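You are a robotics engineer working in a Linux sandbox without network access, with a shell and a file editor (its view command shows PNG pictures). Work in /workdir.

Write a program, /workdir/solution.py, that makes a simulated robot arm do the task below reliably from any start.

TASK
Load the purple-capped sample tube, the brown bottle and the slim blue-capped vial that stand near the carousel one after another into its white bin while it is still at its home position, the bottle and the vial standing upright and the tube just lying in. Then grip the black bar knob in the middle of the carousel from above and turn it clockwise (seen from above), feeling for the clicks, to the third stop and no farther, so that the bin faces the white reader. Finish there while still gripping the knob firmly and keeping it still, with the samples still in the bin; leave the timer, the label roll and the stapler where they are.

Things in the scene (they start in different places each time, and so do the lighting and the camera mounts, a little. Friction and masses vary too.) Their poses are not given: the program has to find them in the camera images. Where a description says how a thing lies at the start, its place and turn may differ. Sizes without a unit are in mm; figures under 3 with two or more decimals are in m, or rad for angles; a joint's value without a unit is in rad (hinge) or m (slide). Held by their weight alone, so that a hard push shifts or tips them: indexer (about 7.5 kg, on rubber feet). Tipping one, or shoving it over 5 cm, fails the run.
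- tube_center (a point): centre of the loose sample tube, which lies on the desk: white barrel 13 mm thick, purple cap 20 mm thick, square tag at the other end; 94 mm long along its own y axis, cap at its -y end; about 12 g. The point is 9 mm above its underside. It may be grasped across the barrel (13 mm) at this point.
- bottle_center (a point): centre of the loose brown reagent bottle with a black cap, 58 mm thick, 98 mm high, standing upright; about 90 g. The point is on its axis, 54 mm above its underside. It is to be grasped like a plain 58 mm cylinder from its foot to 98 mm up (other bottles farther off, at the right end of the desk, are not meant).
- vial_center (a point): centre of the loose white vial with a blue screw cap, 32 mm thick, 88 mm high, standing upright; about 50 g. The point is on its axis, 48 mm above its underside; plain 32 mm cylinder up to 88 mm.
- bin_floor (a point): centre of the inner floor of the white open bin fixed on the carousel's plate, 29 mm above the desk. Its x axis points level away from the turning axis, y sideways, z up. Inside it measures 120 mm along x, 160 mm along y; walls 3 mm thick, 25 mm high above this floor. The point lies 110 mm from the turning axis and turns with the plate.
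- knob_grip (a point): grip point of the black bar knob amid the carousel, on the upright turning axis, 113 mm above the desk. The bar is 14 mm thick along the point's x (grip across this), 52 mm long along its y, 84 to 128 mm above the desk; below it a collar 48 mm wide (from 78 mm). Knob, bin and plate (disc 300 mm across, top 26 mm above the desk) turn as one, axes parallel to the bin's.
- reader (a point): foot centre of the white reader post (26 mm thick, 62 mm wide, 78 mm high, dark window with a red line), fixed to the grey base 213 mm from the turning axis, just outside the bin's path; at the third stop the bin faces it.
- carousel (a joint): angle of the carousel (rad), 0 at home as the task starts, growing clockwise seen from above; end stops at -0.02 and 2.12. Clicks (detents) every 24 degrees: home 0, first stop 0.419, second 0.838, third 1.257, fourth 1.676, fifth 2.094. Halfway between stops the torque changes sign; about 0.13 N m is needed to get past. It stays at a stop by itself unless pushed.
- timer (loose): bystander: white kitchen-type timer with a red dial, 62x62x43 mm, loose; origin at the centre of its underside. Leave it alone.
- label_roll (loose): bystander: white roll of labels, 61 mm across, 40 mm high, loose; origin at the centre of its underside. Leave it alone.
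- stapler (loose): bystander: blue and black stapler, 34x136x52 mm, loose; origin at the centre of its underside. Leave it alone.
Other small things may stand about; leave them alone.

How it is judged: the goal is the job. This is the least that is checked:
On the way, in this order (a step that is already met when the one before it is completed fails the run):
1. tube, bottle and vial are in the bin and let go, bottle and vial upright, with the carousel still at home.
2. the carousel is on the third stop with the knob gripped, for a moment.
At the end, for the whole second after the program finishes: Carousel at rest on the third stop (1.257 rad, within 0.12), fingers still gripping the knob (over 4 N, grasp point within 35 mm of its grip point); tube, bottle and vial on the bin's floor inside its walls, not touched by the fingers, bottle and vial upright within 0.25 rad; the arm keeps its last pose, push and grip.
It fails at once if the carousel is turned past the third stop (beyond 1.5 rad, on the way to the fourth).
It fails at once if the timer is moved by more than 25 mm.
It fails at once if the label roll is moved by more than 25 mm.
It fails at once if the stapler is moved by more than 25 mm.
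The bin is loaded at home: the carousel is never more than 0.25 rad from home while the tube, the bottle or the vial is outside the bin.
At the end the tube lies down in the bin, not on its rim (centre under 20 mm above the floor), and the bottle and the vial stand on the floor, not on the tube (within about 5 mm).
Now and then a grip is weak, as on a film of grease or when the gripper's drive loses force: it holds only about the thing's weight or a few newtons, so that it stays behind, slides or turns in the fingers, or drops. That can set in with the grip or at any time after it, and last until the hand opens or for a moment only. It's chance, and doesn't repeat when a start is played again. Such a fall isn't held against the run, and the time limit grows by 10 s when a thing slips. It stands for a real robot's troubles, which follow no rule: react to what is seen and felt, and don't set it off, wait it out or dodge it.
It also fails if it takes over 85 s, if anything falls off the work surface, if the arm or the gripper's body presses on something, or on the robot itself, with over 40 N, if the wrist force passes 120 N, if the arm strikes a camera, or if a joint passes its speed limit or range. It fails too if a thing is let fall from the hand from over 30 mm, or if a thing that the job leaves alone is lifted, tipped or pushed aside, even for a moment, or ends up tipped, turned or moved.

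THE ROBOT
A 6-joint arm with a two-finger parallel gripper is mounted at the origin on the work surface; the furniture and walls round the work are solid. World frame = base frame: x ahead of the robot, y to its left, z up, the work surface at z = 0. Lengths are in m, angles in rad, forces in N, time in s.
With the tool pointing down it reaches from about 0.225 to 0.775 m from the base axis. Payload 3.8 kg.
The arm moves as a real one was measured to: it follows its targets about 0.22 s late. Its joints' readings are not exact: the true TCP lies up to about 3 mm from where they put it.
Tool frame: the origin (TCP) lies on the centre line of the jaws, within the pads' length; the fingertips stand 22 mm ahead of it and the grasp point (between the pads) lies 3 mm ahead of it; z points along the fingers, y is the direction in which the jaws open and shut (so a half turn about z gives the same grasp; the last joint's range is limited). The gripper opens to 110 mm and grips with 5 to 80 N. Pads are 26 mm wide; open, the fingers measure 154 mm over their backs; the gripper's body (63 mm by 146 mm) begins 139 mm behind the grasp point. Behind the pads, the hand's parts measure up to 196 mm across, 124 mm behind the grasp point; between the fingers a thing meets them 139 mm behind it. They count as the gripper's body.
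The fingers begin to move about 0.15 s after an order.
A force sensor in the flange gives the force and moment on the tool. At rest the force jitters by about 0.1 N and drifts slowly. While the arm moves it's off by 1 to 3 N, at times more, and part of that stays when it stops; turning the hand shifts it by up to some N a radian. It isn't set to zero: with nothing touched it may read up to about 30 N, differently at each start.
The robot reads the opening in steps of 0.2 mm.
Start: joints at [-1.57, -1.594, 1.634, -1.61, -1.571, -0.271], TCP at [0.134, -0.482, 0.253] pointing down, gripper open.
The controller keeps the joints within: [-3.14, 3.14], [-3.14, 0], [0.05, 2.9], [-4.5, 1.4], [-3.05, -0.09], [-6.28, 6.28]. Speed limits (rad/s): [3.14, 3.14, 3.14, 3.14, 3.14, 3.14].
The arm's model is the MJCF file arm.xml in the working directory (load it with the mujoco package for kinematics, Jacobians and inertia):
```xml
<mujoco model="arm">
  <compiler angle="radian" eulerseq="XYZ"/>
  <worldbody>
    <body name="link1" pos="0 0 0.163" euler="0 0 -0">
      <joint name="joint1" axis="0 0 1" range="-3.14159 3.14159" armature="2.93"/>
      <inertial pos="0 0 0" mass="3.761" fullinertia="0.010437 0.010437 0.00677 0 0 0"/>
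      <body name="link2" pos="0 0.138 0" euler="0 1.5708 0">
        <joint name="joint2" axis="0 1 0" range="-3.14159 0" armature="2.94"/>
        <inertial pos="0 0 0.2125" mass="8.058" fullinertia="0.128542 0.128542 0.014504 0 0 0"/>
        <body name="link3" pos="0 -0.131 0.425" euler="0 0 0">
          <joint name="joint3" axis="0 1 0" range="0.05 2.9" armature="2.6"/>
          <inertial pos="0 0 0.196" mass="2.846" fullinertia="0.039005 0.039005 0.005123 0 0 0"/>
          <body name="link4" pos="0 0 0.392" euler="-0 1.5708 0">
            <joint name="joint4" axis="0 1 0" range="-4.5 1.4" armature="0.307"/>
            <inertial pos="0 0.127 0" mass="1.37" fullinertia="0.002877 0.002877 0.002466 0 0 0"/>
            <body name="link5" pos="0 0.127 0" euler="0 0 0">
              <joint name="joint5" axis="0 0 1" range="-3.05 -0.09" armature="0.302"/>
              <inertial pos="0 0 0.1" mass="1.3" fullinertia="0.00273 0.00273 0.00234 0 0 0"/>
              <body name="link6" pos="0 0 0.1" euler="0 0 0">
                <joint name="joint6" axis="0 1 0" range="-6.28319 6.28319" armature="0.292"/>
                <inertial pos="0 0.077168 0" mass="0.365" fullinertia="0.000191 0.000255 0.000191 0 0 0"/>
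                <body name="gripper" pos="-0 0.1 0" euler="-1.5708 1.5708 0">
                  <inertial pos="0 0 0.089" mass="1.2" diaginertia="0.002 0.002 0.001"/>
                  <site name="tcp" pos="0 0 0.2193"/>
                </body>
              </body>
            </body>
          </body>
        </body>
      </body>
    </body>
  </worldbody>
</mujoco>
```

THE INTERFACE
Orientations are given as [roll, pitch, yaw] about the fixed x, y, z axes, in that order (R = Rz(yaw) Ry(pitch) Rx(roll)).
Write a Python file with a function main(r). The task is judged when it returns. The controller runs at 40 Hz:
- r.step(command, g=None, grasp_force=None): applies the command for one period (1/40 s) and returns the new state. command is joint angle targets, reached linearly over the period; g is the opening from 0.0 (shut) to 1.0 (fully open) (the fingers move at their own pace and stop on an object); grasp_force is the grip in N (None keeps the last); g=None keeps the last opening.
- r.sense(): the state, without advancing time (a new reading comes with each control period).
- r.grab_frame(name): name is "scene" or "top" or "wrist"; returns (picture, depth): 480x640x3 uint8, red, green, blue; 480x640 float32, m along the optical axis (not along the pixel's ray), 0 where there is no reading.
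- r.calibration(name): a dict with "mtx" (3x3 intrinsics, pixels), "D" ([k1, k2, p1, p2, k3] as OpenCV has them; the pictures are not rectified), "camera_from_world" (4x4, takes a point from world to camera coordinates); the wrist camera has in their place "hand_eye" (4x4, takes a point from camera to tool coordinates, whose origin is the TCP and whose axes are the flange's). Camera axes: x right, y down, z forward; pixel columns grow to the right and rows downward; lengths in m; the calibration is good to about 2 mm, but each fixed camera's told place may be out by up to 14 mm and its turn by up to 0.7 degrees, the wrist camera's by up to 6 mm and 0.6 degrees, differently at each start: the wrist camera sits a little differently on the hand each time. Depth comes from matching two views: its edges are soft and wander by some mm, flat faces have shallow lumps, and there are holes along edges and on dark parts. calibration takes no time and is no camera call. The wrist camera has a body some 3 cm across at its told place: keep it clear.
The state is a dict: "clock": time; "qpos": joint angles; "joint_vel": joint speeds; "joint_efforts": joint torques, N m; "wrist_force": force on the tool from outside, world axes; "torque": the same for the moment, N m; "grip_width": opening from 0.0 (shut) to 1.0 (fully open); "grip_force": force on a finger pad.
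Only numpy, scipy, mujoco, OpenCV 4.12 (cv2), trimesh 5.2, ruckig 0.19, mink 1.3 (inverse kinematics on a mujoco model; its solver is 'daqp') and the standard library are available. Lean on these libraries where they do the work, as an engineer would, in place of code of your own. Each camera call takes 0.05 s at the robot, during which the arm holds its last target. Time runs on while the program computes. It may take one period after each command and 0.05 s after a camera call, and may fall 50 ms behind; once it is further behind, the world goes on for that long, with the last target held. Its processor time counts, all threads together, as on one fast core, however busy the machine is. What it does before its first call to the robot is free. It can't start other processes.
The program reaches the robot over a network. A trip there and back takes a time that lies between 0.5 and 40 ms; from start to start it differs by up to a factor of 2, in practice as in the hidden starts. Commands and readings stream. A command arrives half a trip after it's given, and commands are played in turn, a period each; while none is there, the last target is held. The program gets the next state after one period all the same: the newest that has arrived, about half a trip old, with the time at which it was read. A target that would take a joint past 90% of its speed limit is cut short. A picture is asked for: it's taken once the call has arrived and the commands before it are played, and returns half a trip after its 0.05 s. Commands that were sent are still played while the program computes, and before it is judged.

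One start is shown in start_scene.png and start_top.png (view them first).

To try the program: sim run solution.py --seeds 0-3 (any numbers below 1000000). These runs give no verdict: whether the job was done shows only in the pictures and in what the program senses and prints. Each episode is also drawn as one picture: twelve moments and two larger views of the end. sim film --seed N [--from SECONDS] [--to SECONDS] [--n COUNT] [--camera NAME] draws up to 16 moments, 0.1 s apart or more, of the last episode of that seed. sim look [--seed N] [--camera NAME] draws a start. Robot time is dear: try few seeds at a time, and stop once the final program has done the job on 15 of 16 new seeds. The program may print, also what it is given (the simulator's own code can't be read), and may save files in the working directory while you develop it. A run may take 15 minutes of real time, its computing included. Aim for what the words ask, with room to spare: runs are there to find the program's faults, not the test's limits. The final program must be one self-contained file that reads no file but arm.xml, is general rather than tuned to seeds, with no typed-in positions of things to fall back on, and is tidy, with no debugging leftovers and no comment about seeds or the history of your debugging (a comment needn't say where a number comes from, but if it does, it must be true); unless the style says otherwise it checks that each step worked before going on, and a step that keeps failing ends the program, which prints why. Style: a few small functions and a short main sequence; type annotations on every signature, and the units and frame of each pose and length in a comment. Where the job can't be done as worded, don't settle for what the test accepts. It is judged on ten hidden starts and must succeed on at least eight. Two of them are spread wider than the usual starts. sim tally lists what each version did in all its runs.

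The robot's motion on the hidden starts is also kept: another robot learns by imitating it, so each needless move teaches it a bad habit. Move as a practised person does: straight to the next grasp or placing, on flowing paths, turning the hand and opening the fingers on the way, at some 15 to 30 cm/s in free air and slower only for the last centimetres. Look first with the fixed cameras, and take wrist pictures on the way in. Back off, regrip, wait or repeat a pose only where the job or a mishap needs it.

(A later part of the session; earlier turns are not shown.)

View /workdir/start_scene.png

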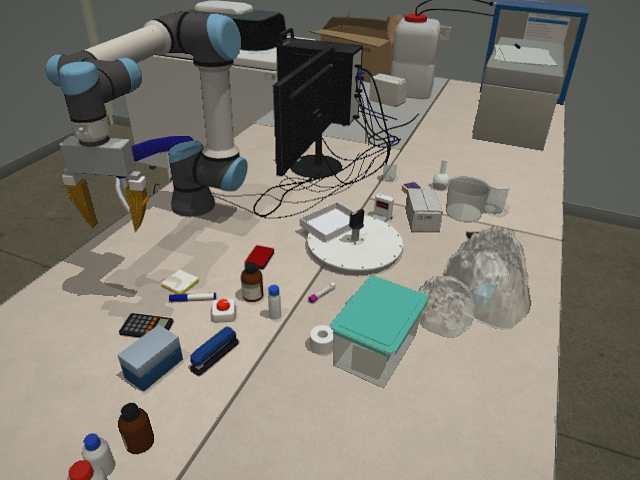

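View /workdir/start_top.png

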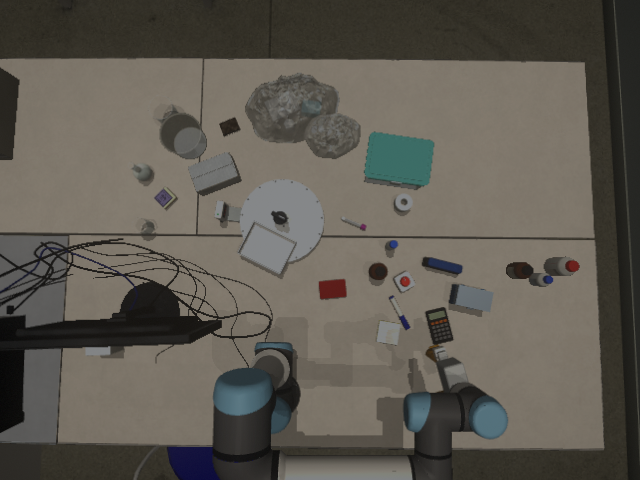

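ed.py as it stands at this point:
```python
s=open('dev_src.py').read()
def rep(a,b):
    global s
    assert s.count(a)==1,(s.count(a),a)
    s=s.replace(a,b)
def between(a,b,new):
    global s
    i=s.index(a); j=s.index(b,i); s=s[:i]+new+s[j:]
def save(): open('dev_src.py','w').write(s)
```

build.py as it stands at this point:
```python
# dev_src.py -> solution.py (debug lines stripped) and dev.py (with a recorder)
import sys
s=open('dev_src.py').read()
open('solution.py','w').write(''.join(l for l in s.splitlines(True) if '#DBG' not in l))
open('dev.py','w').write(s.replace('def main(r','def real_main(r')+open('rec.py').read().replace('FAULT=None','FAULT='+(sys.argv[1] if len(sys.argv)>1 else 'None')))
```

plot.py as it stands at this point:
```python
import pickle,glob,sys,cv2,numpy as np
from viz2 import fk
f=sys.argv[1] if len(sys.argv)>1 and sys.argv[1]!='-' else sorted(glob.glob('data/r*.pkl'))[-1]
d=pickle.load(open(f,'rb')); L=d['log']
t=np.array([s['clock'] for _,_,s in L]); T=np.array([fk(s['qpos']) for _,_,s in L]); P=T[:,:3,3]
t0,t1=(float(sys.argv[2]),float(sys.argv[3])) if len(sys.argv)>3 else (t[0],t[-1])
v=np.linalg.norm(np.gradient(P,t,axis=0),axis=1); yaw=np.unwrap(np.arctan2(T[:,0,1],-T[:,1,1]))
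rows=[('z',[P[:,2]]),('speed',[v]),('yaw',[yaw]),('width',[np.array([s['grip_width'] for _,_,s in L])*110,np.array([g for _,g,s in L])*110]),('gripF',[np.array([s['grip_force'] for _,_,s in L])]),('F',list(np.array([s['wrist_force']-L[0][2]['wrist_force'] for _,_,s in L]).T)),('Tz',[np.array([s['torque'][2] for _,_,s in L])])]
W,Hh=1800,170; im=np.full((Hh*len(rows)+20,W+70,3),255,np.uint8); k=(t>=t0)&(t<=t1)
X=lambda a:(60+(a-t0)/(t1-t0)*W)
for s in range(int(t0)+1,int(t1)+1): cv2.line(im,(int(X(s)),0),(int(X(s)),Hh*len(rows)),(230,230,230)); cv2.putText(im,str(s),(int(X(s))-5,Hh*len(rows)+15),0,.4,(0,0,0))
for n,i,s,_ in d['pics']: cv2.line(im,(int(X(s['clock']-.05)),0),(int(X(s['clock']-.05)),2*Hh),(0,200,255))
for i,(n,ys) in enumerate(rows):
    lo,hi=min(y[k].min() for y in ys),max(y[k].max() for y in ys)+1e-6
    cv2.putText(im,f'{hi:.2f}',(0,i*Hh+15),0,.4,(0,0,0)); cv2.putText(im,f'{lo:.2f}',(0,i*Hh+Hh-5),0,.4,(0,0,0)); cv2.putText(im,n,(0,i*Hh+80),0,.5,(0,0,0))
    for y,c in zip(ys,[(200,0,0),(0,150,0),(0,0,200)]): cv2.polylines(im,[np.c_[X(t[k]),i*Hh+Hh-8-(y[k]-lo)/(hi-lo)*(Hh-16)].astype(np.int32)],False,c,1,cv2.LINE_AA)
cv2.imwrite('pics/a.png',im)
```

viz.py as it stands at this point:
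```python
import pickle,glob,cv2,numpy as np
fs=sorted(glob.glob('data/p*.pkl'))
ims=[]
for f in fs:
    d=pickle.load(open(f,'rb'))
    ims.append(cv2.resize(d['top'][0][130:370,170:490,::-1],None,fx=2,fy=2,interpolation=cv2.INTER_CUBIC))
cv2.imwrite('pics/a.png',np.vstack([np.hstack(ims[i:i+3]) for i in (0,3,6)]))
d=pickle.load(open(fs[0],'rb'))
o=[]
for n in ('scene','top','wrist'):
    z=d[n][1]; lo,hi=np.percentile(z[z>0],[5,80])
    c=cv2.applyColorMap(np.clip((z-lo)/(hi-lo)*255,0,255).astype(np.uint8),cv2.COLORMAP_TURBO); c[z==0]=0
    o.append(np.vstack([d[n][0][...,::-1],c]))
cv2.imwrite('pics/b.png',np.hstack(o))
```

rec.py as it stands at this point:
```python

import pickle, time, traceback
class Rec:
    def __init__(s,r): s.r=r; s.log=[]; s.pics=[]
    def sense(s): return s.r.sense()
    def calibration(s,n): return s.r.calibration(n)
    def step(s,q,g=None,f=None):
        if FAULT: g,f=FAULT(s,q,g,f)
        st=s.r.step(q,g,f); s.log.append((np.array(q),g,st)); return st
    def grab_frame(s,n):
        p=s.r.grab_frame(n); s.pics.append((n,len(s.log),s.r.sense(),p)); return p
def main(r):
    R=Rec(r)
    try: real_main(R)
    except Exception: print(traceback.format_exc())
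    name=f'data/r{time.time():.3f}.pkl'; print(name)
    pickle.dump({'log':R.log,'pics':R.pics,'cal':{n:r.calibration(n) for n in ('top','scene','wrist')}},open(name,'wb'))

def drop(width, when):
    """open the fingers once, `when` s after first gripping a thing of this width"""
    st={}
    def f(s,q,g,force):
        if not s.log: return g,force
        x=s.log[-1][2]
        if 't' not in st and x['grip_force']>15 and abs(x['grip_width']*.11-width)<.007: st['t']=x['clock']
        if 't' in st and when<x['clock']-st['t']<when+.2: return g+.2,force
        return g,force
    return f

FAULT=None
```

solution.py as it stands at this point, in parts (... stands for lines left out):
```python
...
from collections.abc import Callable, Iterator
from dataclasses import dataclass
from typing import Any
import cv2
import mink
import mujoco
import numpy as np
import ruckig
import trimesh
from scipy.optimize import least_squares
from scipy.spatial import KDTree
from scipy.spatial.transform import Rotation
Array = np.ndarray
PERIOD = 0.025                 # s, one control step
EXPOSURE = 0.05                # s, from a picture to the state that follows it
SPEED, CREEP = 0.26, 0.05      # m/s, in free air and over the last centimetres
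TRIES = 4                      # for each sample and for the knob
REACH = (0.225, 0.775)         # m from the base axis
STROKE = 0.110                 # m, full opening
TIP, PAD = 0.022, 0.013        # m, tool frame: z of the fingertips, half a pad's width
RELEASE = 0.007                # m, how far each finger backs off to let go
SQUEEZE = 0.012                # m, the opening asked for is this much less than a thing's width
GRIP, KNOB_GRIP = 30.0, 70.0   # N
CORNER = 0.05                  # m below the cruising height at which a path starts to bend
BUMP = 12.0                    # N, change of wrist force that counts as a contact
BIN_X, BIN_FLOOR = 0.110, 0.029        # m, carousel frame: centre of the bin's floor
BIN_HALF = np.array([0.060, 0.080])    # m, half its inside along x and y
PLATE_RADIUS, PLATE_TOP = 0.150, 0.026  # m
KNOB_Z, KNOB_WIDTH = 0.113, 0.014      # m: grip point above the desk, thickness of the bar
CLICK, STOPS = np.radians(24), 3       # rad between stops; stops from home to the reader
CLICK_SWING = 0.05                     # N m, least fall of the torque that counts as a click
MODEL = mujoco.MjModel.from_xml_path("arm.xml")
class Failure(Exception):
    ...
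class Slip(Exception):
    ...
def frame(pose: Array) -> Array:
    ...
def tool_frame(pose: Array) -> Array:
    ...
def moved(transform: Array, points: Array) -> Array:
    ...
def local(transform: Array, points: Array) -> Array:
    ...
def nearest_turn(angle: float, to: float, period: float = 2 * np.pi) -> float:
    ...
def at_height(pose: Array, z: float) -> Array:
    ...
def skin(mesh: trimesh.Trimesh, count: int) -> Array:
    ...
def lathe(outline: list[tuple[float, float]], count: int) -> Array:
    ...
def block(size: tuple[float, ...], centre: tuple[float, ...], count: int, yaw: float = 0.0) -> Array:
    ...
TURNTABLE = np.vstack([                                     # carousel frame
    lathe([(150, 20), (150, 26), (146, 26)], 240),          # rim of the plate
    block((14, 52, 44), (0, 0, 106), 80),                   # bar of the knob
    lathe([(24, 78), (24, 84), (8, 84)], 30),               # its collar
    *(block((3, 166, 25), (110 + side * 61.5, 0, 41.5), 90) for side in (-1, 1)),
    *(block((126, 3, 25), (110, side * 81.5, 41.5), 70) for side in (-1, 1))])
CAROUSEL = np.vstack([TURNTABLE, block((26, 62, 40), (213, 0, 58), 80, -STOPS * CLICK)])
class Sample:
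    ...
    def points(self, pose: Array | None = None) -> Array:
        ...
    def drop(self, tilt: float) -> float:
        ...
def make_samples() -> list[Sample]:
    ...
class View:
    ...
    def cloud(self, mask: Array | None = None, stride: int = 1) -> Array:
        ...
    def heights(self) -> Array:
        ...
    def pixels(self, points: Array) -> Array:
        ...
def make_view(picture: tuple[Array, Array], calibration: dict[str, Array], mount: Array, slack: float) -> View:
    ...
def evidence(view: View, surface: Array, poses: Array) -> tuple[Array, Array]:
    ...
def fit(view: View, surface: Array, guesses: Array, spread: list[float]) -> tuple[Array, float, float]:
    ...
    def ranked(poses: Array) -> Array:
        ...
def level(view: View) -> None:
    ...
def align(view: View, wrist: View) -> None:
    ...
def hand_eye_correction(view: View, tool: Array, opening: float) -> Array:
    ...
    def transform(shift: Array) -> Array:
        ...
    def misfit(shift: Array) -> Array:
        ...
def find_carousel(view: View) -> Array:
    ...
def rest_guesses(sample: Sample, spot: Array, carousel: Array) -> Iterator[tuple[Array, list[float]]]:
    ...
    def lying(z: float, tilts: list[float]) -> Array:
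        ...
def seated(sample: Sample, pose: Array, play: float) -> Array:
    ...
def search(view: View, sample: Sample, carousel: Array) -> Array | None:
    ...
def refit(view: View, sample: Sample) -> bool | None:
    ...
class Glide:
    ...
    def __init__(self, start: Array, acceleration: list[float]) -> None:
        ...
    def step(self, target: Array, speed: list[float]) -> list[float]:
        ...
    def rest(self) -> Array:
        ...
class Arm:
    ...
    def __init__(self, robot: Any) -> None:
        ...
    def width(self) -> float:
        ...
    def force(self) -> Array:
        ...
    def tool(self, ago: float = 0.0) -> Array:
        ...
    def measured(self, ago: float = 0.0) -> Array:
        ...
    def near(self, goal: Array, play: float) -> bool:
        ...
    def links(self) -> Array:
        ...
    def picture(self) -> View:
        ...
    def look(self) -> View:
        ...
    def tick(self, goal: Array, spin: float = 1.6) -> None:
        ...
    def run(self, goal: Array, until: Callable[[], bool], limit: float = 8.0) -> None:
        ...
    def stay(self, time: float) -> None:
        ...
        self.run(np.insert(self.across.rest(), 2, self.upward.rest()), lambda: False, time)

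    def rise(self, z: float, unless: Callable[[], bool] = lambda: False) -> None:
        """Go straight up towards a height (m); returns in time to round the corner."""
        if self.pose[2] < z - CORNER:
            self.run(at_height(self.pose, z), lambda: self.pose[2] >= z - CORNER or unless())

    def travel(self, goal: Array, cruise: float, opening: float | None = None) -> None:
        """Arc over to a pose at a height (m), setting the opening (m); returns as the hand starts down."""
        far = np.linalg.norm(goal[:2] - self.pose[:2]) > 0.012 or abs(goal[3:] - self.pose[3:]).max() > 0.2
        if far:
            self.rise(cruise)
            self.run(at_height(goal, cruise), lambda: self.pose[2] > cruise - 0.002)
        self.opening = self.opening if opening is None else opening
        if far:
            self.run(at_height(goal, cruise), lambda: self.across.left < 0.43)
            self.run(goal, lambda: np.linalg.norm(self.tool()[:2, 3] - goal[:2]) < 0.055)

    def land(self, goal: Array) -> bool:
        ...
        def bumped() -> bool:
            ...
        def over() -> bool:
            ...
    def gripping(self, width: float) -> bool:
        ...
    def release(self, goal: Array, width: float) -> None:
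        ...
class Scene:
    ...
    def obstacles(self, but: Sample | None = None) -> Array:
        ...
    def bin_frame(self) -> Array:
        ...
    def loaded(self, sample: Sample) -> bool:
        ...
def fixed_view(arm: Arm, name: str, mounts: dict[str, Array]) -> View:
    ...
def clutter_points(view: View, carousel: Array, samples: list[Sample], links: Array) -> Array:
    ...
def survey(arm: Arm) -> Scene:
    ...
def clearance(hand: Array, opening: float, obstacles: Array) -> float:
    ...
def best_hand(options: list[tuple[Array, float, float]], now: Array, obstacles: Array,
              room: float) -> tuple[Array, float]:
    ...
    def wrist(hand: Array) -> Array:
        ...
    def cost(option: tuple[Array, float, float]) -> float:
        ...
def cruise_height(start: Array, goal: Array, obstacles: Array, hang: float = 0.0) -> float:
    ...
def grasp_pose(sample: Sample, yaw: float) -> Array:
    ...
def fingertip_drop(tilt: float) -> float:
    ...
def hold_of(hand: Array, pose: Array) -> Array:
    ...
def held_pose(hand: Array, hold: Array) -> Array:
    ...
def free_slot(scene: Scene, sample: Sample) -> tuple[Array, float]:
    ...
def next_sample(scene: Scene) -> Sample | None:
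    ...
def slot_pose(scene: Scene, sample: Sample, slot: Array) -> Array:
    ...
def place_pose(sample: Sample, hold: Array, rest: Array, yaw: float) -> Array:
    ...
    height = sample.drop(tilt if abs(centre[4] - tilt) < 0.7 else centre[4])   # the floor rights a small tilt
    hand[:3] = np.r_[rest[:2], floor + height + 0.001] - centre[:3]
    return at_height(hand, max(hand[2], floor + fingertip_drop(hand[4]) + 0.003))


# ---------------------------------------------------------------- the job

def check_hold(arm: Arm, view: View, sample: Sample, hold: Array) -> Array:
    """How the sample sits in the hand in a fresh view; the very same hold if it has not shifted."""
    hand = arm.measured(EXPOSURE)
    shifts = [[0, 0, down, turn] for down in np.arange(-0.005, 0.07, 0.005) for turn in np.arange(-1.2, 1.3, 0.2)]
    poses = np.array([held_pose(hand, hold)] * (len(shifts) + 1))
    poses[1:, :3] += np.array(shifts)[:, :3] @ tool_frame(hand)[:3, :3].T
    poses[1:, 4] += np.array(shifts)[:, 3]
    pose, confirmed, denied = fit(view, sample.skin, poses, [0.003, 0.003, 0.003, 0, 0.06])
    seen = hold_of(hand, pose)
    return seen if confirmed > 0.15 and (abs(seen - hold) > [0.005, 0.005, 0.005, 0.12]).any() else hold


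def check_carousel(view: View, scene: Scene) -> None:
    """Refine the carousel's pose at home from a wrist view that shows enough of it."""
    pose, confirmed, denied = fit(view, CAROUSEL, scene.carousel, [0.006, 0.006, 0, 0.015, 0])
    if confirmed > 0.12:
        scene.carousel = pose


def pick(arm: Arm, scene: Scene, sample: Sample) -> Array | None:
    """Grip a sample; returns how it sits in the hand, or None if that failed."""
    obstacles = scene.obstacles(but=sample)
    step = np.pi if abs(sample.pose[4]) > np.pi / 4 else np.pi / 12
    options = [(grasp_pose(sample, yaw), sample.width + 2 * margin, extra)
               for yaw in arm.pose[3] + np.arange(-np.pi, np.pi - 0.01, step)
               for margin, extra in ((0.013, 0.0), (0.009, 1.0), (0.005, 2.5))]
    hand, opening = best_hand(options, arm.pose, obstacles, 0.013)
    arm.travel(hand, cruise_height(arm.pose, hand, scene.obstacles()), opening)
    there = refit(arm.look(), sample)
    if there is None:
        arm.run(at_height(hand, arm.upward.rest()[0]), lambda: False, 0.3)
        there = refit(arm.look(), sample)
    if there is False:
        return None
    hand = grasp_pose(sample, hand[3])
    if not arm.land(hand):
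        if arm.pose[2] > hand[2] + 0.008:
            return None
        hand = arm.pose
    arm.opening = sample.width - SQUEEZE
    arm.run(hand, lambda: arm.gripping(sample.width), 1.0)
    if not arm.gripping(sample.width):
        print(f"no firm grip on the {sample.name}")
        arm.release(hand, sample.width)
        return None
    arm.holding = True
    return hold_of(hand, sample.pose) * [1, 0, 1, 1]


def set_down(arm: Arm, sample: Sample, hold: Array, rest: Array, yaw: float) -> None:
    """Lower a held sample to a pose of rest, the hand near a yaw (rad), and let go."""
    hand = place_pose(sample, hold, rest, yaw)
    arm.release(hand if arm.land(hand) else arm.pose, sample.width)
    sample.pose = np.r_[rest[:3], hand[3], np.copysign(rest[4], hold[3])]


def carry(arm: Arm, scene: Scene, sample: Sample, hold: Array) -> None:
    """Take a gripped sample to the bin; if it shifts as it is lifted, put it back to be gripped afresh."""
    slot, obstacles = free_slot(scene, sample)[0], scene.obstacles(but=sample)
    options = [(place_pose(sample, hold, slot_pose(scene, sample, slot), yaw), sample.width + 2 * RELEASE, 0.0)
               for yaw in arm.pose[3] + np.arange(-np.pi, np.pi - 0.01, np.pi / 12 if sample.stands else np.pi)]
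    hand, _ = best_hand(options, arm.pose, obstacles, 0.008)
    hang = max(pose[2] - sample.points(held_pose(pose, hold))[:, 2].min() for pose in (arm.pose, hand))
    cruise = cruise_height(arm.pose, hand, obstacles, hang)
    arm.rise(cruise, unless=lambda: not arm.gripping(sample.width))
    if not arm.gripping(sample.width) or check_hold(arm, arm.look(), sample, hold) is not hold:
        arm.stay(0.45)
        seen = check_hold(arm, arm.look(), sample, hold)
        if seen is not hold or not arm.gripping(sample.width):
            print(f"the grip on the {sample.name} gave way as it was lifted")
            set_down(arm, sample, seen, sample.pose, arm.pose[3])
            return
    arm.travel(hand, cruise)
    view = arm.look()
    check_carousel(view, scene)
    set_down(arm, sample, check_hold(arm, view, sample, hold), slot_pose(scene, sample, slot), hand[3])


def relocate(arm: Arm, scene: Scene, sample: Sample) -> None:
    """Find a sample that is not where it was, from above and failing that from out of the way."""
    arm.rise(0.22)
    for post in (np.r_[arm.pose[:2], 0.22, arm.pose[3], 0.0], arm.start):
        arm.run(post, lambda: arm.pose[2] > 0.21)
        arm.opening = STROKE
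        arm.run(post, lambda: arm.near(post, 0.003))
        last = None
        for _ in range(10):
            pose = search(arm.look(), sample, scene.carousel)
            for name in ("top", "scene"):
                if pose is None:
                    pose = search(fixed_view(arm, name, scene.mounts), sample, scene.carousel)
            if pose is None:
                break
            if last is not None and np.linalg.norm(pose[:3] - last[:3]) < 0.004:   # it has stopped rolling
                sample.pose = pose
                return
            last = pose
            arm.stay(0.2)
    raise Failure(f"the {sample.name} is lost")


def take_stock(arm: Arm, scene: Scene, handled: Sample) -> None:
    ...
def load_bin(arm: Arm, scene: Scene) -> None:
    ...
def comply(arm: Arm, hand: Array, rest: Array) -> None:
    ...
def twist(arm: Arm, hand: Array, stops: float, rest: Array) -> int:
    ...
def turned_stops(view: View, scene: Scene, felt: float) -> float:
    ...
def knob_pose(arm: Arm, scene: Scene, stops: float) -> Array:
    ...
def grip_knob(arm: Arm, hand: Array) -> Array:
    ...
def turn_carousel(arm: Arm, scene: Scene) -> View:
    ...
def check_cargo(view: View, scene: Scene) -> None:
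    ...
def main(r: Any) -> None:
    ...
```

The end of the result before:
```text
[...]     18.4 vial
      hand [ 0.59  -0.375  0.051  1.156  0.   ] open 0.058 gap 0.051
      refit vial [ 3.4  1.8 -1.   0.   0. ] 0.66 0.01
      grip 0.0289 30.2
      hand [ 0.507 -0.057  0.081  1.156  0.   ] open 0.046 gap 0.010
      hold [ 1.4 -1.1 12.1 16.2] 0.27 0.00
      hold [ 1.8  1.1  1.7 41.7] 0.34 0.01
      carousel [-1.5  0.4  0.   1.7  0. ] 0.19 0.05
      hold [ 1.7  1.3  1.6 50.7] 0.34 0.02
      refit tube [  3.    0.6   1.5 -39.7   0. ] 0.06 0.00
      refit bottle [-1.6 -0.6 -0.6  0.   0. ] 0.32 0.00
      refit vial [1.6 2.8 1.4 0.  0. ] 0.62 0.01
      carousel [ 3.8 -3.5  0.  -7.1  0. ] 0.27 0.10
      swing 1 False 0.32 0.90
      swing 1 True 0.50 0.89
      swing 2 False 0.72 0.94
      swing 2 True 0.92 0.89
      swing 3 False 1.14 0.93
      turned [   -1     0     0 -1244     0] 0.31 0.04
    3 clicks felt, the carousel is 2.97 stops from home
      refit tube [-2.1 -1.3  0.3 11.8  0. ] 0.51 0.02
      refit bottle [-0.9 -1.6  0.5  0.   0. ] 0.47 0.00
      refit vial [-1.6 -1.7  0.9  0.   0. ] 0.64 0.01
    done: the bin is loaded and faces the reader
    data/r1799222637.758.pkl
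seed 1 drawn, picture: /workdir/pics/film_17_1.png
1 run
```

```bash
cd /workdir; python plot.py; cat > pics.py <<'E'
import pickle,glob,sys,cv2,numpy as np
f=sys.argv[1] if sys.argv[1]!='-' else sorted(glob.glob('data/r*.pkl'))[-1]
d=pickle.load(open(f,'rb')); t0,t1=map(float,sys.argv[2:4]); ims=[]
for n,i,s,(rgb,z) in d['pics']:
    if t0<=s['clock']<=t1:
        im=cv2.resize(rgb[...,::-1],(480,360),interpolation=cv2.INTER_AREA); cv2.putText(im,f"{s['clock']:.1f}",(5,20),0,.7,(0,255,255),2); ims.append(im)
ims=ims[:16]; ims+=[ims[0]*0]*(-len(ims)%4)
cv2.imwrite('pics/b.png',np.vstack([np.hstack(ims[i:i+4]) for i in range(0,len(ims),4)]))
E
python pics.py - 1 30
```

View /workdir/pics/a.png

View /workdir/pics/b.png

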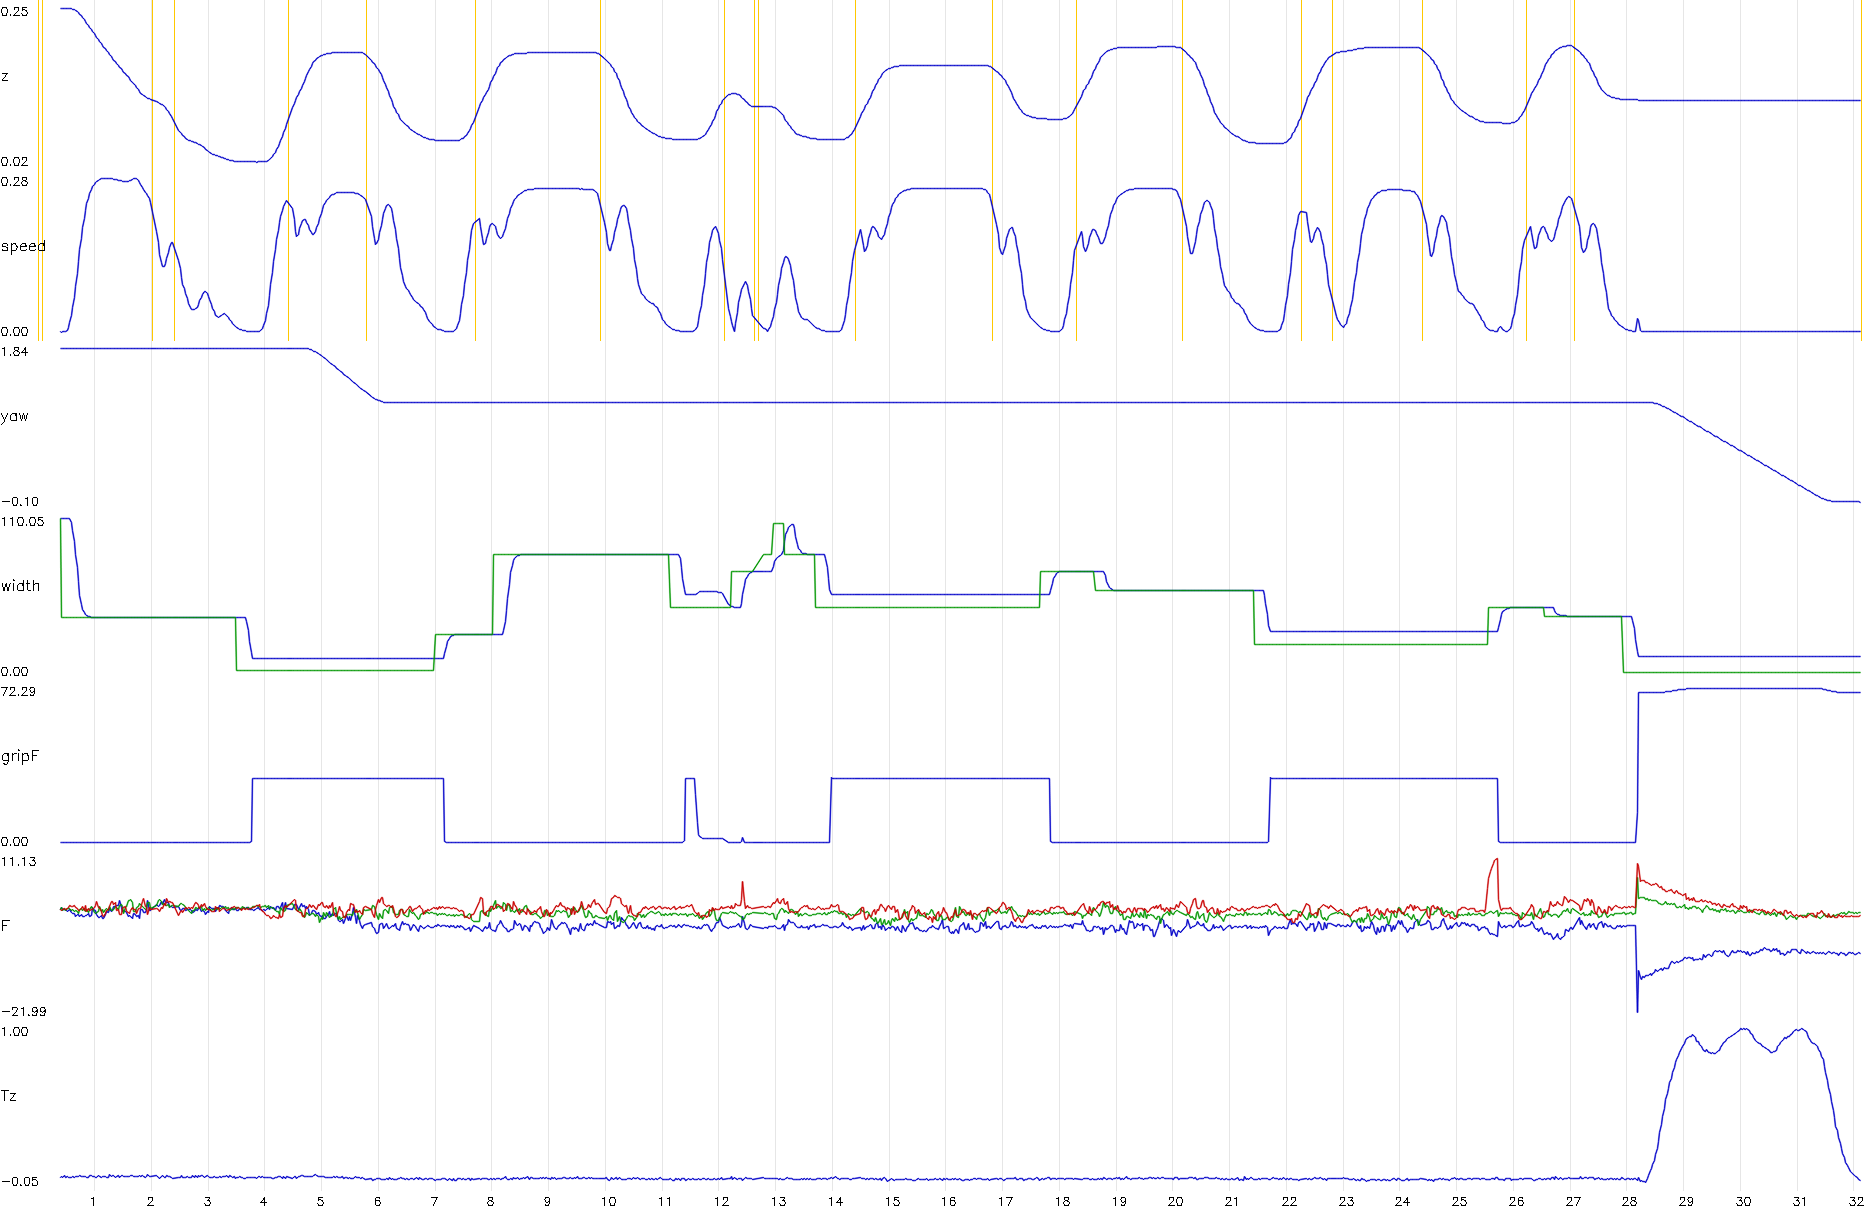

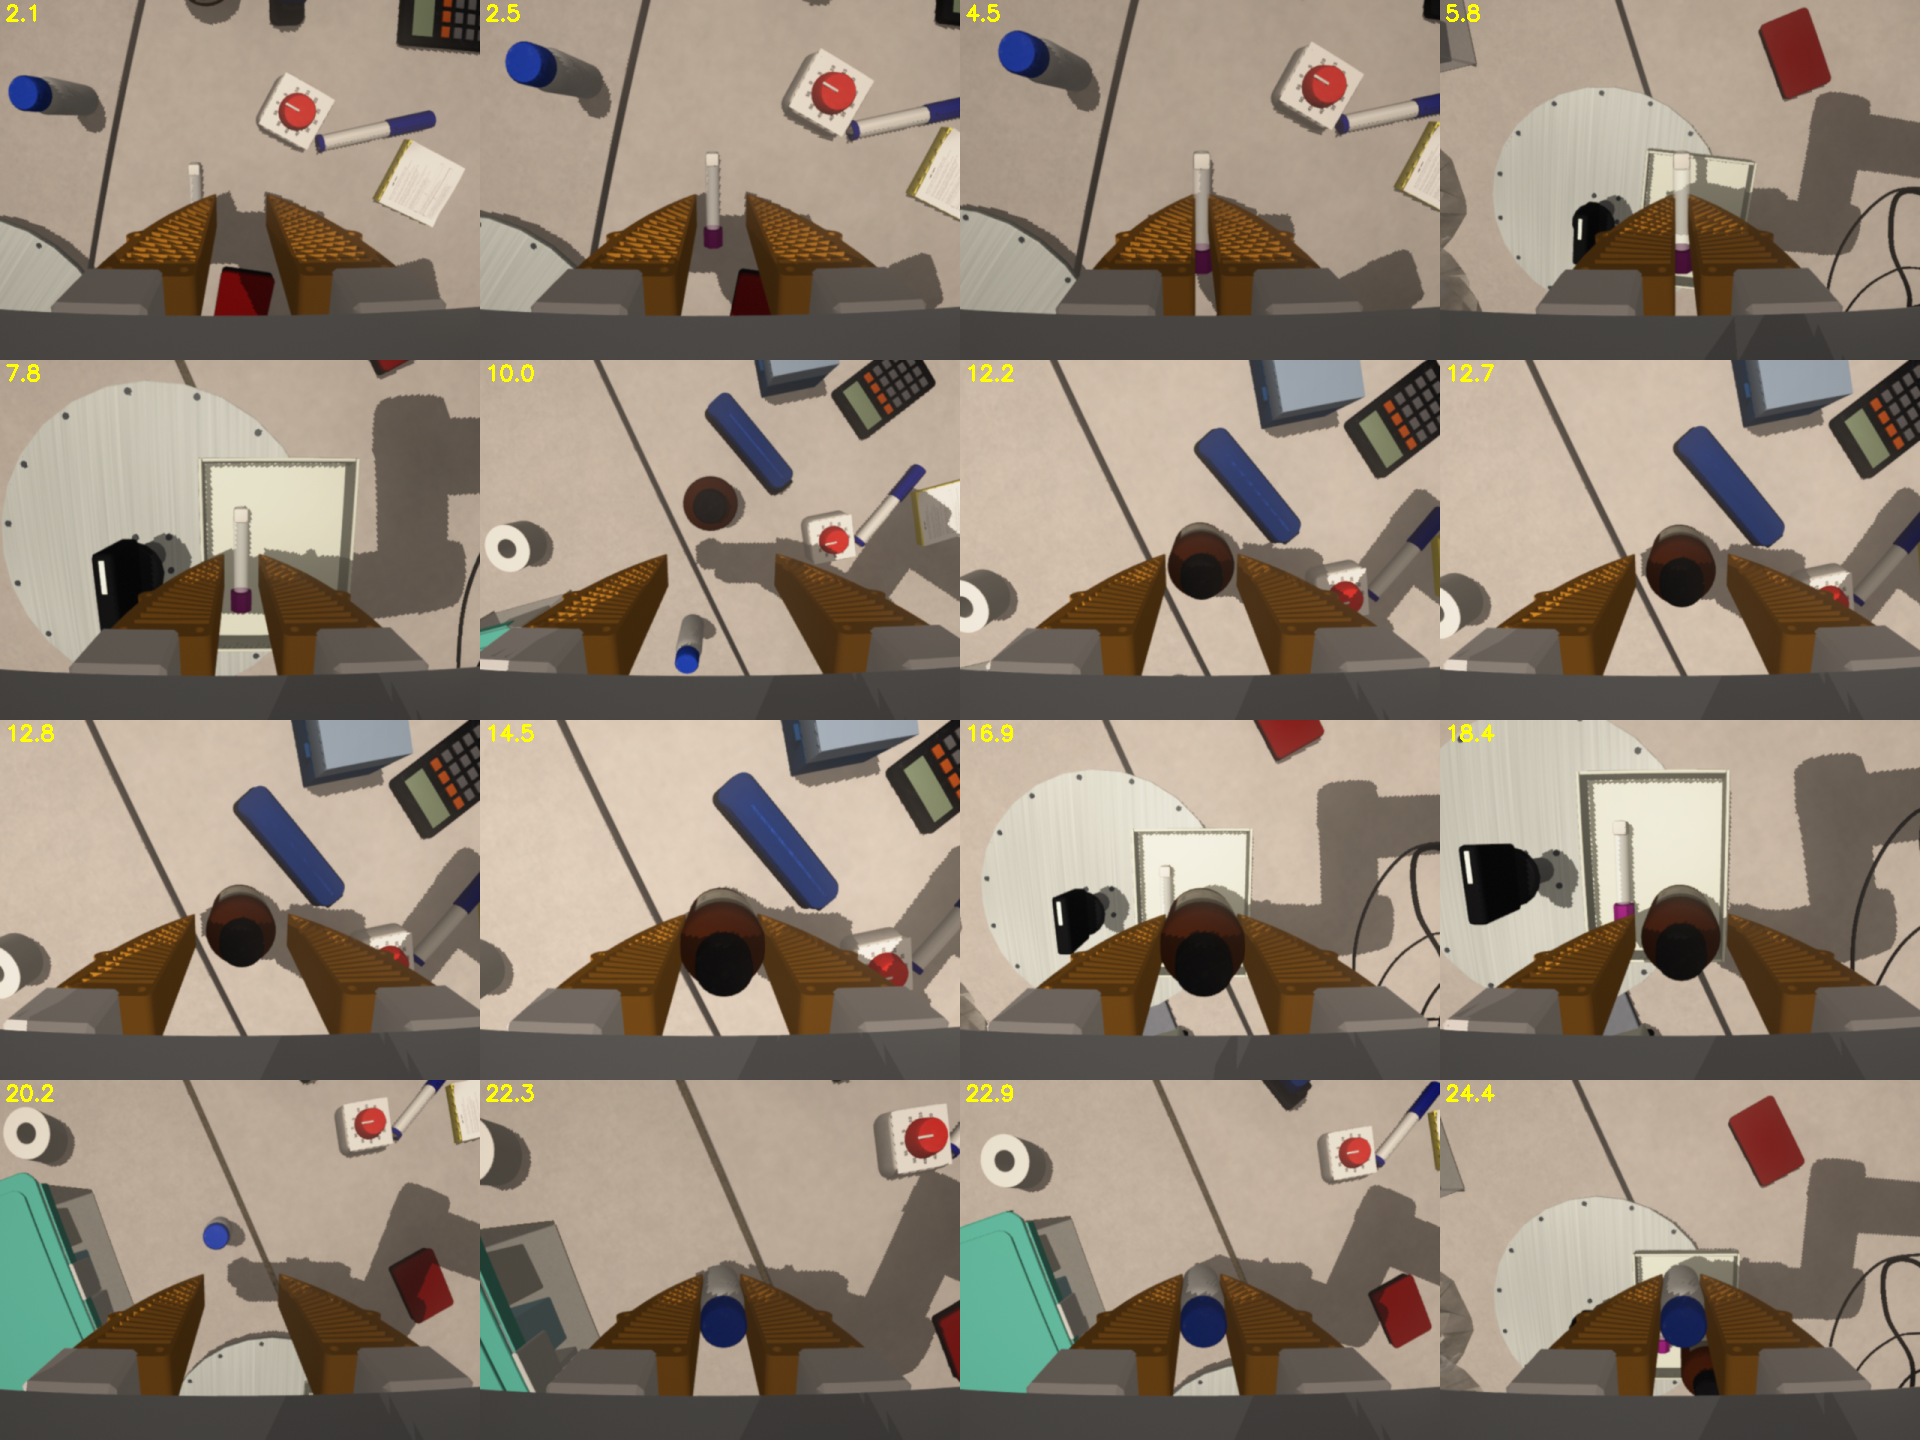

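```bash
cd /workdir; python - <<'E'
from ed import *
between("    def travel(","    def land(",'''    def sees(self, points: Array) -> bool:
        """Whether most of some world points (m) show past the fingertips or between the fingers."""
        eye = self.hand_eye[:3, 3]
        rays = local(self.tool(), points) - eye
        _, y, z = (eye + rays * (-PAD - eye[0]) / np.maximum(rays[:, :1], 1e-6)).T   # at the fingers' front face
        return np.mean((z > TIP) | ((abs(y) < self.width / 2) & (z > -0.1))) > 0.7

    def travel(self, goal: Array, cruise: float, opening: float | None = None, watch: Array | None = None) -> None:
        """Arc over towards a pose at a height (m), setting the opening (m) on the way.

        Returns while the hand is on its way down, as soon as the points (m, world) to watch can be seen.
        """
        def in_view() -> bool:
            distance = np.linalg.norm(self.tool()[:2, 3] - goal[:2])
            return distance < (0.055 if watch is None or self.sees(watch) else 0.006)

        far = np.linalg.norm(goal[:2] - self.pose[:2]) > 0.012 or abs(goal[3:] - self.pose[3:]).max() > 0.2
        if far:
            self.rise(cruise)
            self.run(at_height(goal, cruise), lambda: self.pose[2] > cruise - 0.002)
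        self.opening = self.opening if opening is None else opening
        if far:
            self.run(at_height(goal, cruise), lambda: self.across.left < 0.43)
            self.run(at_height(goal, goal[2] + 0.04 if watch is None else watch[:, 2].max() + TIP + 0.025), in_view)

''')
between("    arm.travel(hand, cruise_height(arm.pose, hand, scene.obstacles()), opening)","    hand = grasp_pose(sample, hand[3])",'''    arm.travel(hand, cruise_height(arm.pose, hand, scene.obstacles()), opening, sample.points())
    if refit(arm.look(), sample) is False:
        return None
''')
between("def check_hold(","def check_carousel(",'''def check_hold(arm: Arm, view: View, sample: Sample, hold: Array) -> Array:
    """How the sample sits in the hand in a fresh view; the very same hold if it has not shifted."""
    hand, spread = arm.measured(EXPOSURE), [0.003, 0.003, 0.003, 0, 0.06]
    slid = np.array([held_pose(hand, hold + [0, 0, down, turn])
                     for down in np.arange(0, 0.07, 0.006) for turn in np.arange(-1.4, 1.5, 0.2)])
    kept, best = fit(view, sample.skin, held_pose(hand, hold), spread), fit(view, sample.skin, slid, spread)
    pose, confirmed, denied = best if best[1] - best[2] > kept[1] - kept[2] + 0.03 else kept
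    seen = hold_of(hand, pose)
    print(f"  hold {np.round((seen - hold) * 1000, 1)} {confirmed:.2f} {denied:.2f}")  #DBG
    return seen if confirmed > 0.15 and (abs(seen - hold) > [0.006, 0.006, 0.005, 0.12]).any() else hold


''')
between("def carry(","def relocate(",'''def lift(arm: Arm, sample: Sample, hold: Array, cruise: float) -> bool:
    """Raise a gripped sample towards a height (m); if the grip gives way, put it back and return False."""
    arm.rise(cruise, unless=lambda: not arm.gripping(sample.width))
    if arm.gripping(sample.width) and check_hold(arm, arm.look(), sample, hold) is hold:
        return True
    arm.stay(0.5)
    seen = check_hold(arm, arm.look(), sample, hold)
    if seen is hold and arm.gripping(sample.width):
        return True
    print(f"the grip on the {sample.name} gave way as it was lifted")
    if held_pose(arm.measured(EXPOSURE), seen)[2] < sample.pose[2] + 0.004:   # it stayed behind
        arm.release(arm.pose, sample.width)
    else:
        set_down(arm, sample, seen, sample.pose, arm.pose[3])
    return False


def carry(arm: Arm, scene: Scene, sample: Sample, hold: Array) -> None:
    """Take a gripped sample to the bin and set it down, allowing for how it sits in the fingers by then."""
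    slot, obstacles = free_slot(scene, sample)[0], scene.obstacles(but=sample)
    options = [(place_pose(sample, hold, slot_pose(scene, sample, slot), yaw), sample.width + 2 * RELEASE, 0.0)
               for yaw in arm.pose[3] + np.arange(-np.pi, np.pi - 0.01, np.pi / 12 if sample.stands else np.pi)]
    hand, _ = best_hand(options, arm.pose, obstacles, 0.008)
    hang = max(pose[2] - sample.points(held_pose(pose, hold))[:, 2].min() for pose in (arm.pose, hand))
    cruise = cruise_height(arm.pose, hand, obstacles, hang)
    if lift(arm, sample, hold, cruise):
        arm.travel(hand, cruise)
        view = arm.look()
        check_carousel(view, scene)
        set_down(arm, sample, check_hold(arm, view, sample, hold), slot_pose(scene, sample, slot), hand[3])


''')
save()
s=open('rec.py').read()
s=s.replace("        if 't' in st and when","        if 't' in st and x['grip_force']<15 and x['clock']-st['t']<when: del st['t']\n        if 't' in st and when")
open('rec.py','w').write(s)
E
python build.py "drop(.058,1.5)"; sim run dev.py --seeds 3
```

```text
seed 3: ran (34.13 s, 0.38 s of it while the program computed)
  peaks (forces smoothed over 0.04 s; joint_speed as a share of its limit): {'wrist_N': 12.7, 'joint_speed': 0.25}
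  printed:
      tube [ 0.532 -0.371  0.009  4.651  1.571]
      bottle [ 0.657 -0.307  0.054  0.     0.   ]
      vial [ 0.392 -0.295  0.048  0.     0.   ]
    0.1 tube
      hand [ 0.532 -0.371  0.025  1.509 -0.   ] open 0.039 gap 0.046
      refit tube [ 0.5  3.2  0.8 45.6  0. ] 0.58 0.01
      grip 0.0098 30.0
      hand [0.521 0.041 0.055 1.07  0.   ] open 0.027 gap 0.006
      hold [-2.3  0.2 -0.6 -9.8] 0.43 0.00
      carousel [-0.6  2.6  0.   7.9  0. ] 0.23 0.04
      hold [ -2.4   0.2  -0.7 -11.8] 0.43 0.00
      refit tube [-0.8 -1.4  1.  -8.7  0. ] 0.69 0.00
    8.4 bottle
      hand [ 0.657 -0.307  0.057  0.554  0.   ] open 0.084 gap 0.016
      refit bottle [-0.8 -1.1  0.8  0.   0. ] 0.56 0.00
      grip 0.0555 30.0
      hand [0.494 0.102 0.087 0.554 0.   ] open 0.072 gap 0.013
      hold [-0.1  0.8 -0.5 -0.3] 0.43 0.00
    the bottle slipped from the fingers
      refit tube [-0.2  0.2  1.5  2.   0. ] 0.62 0.00
      refit bottle [ 17.3 -20.    7.2   0.    0. ] 0.00 0.01
      relocate [ 0.74080705 -0.14292317  0.054       0.          0.        ]
      relocate [ 0.73925902 -0.14355948  0.054       0.          0.        ]
    15.3 bottle
      hand [ 0.739 -0.144  0.057  0.816  0.   ] open 0.084 gap 0.015
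      refit bottle [-1.9  3.9  3.1  0.   0. ] 0.28 0.08
      grip 0.0555 30.0
      hand [0.494 0.102 0.087 0.816 0.   ] open 0.072 gap 0.013
      hold [ -2.4  -0.3  10.  -77.3] 0.26 0.01
      hold [ -2.5  -0.6  10.  -56.1] 0.28 0.02
    the grip on the bottle gave way as it was lifted
      refit tube [ -1.1  -0.8  -0.2 -17.3   0. ] 0.00 0.00
      refit bottle [ 9.8 -2.1 -6.   0.   0. ] 0.13 0.01
      relocate [ 0.73641612 -0.14475362  0.054       0.          0.        ]
      relocate [ 0.73599907 -0.1451118   0.054       0.          0.        ]
    23.2 bottle
      hand [ 0.736 -0.145  0.057  0.816  0.   ] open 0.084 gap 0.014
      refit bottle [-0.  -0.1  4.2  0.   0. ] 0.28 0.09
      grip 0.0555 30.0
      hand [0.494 0.102 0.087 0.816 0.   ] open 0.072 gap 0.013
      hold [ 1.2  0.5 50.8 34.4] 0.32 0.14
    the grip on the bottle gave way as it was lifted
    the bottle slipped from the fingers
      refit tube [ -1.1  -0.8  -0.2 -17.3   0. ] 0.00 0.00
      refit bottle [ 2.3 -1.6  2.9  0.   0. ] 0.30 0.08
    26.6 bottle
      hand [ 0.738 -0.147  0.057  0.816  0.   ] open 0.084 gap 0.017
      refit bottle [0.2 0.2 2.6 0.  0. ] 0.31 0.08
      grip 0.0551 30.0
      hand [0.494 0.102 0.087 0.816 0.   ] open 0.072 gap 0.013
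      hold [ -2.1  -0.7   9.6 -61.6] 0.27 0.01
      hold [ -2.2  -0.5   9.7 -64.2] 0.27 0.01
    the grip on the bottle gave way as it was lifted
      refit tube [ -1.1  -0.8  -0.2 -17.3   0. ] 0.00 0.00
      refit bottle [-1.6 -3.5 -7.8  0.   0. ] 0.13 0.01
      relocate [ 0.73691699 -0.15195447  0.054       0.          0.        ]
      relocate [ 0.73716261 -0.15213057  0.054       0.          0.        ]
    stopped: the bottle could not be loaded in 4 tries
    data/r1799222910.783.pkl
seed 3 drawn, picture: /workdir/pics/film_18_3.png
1 run
```

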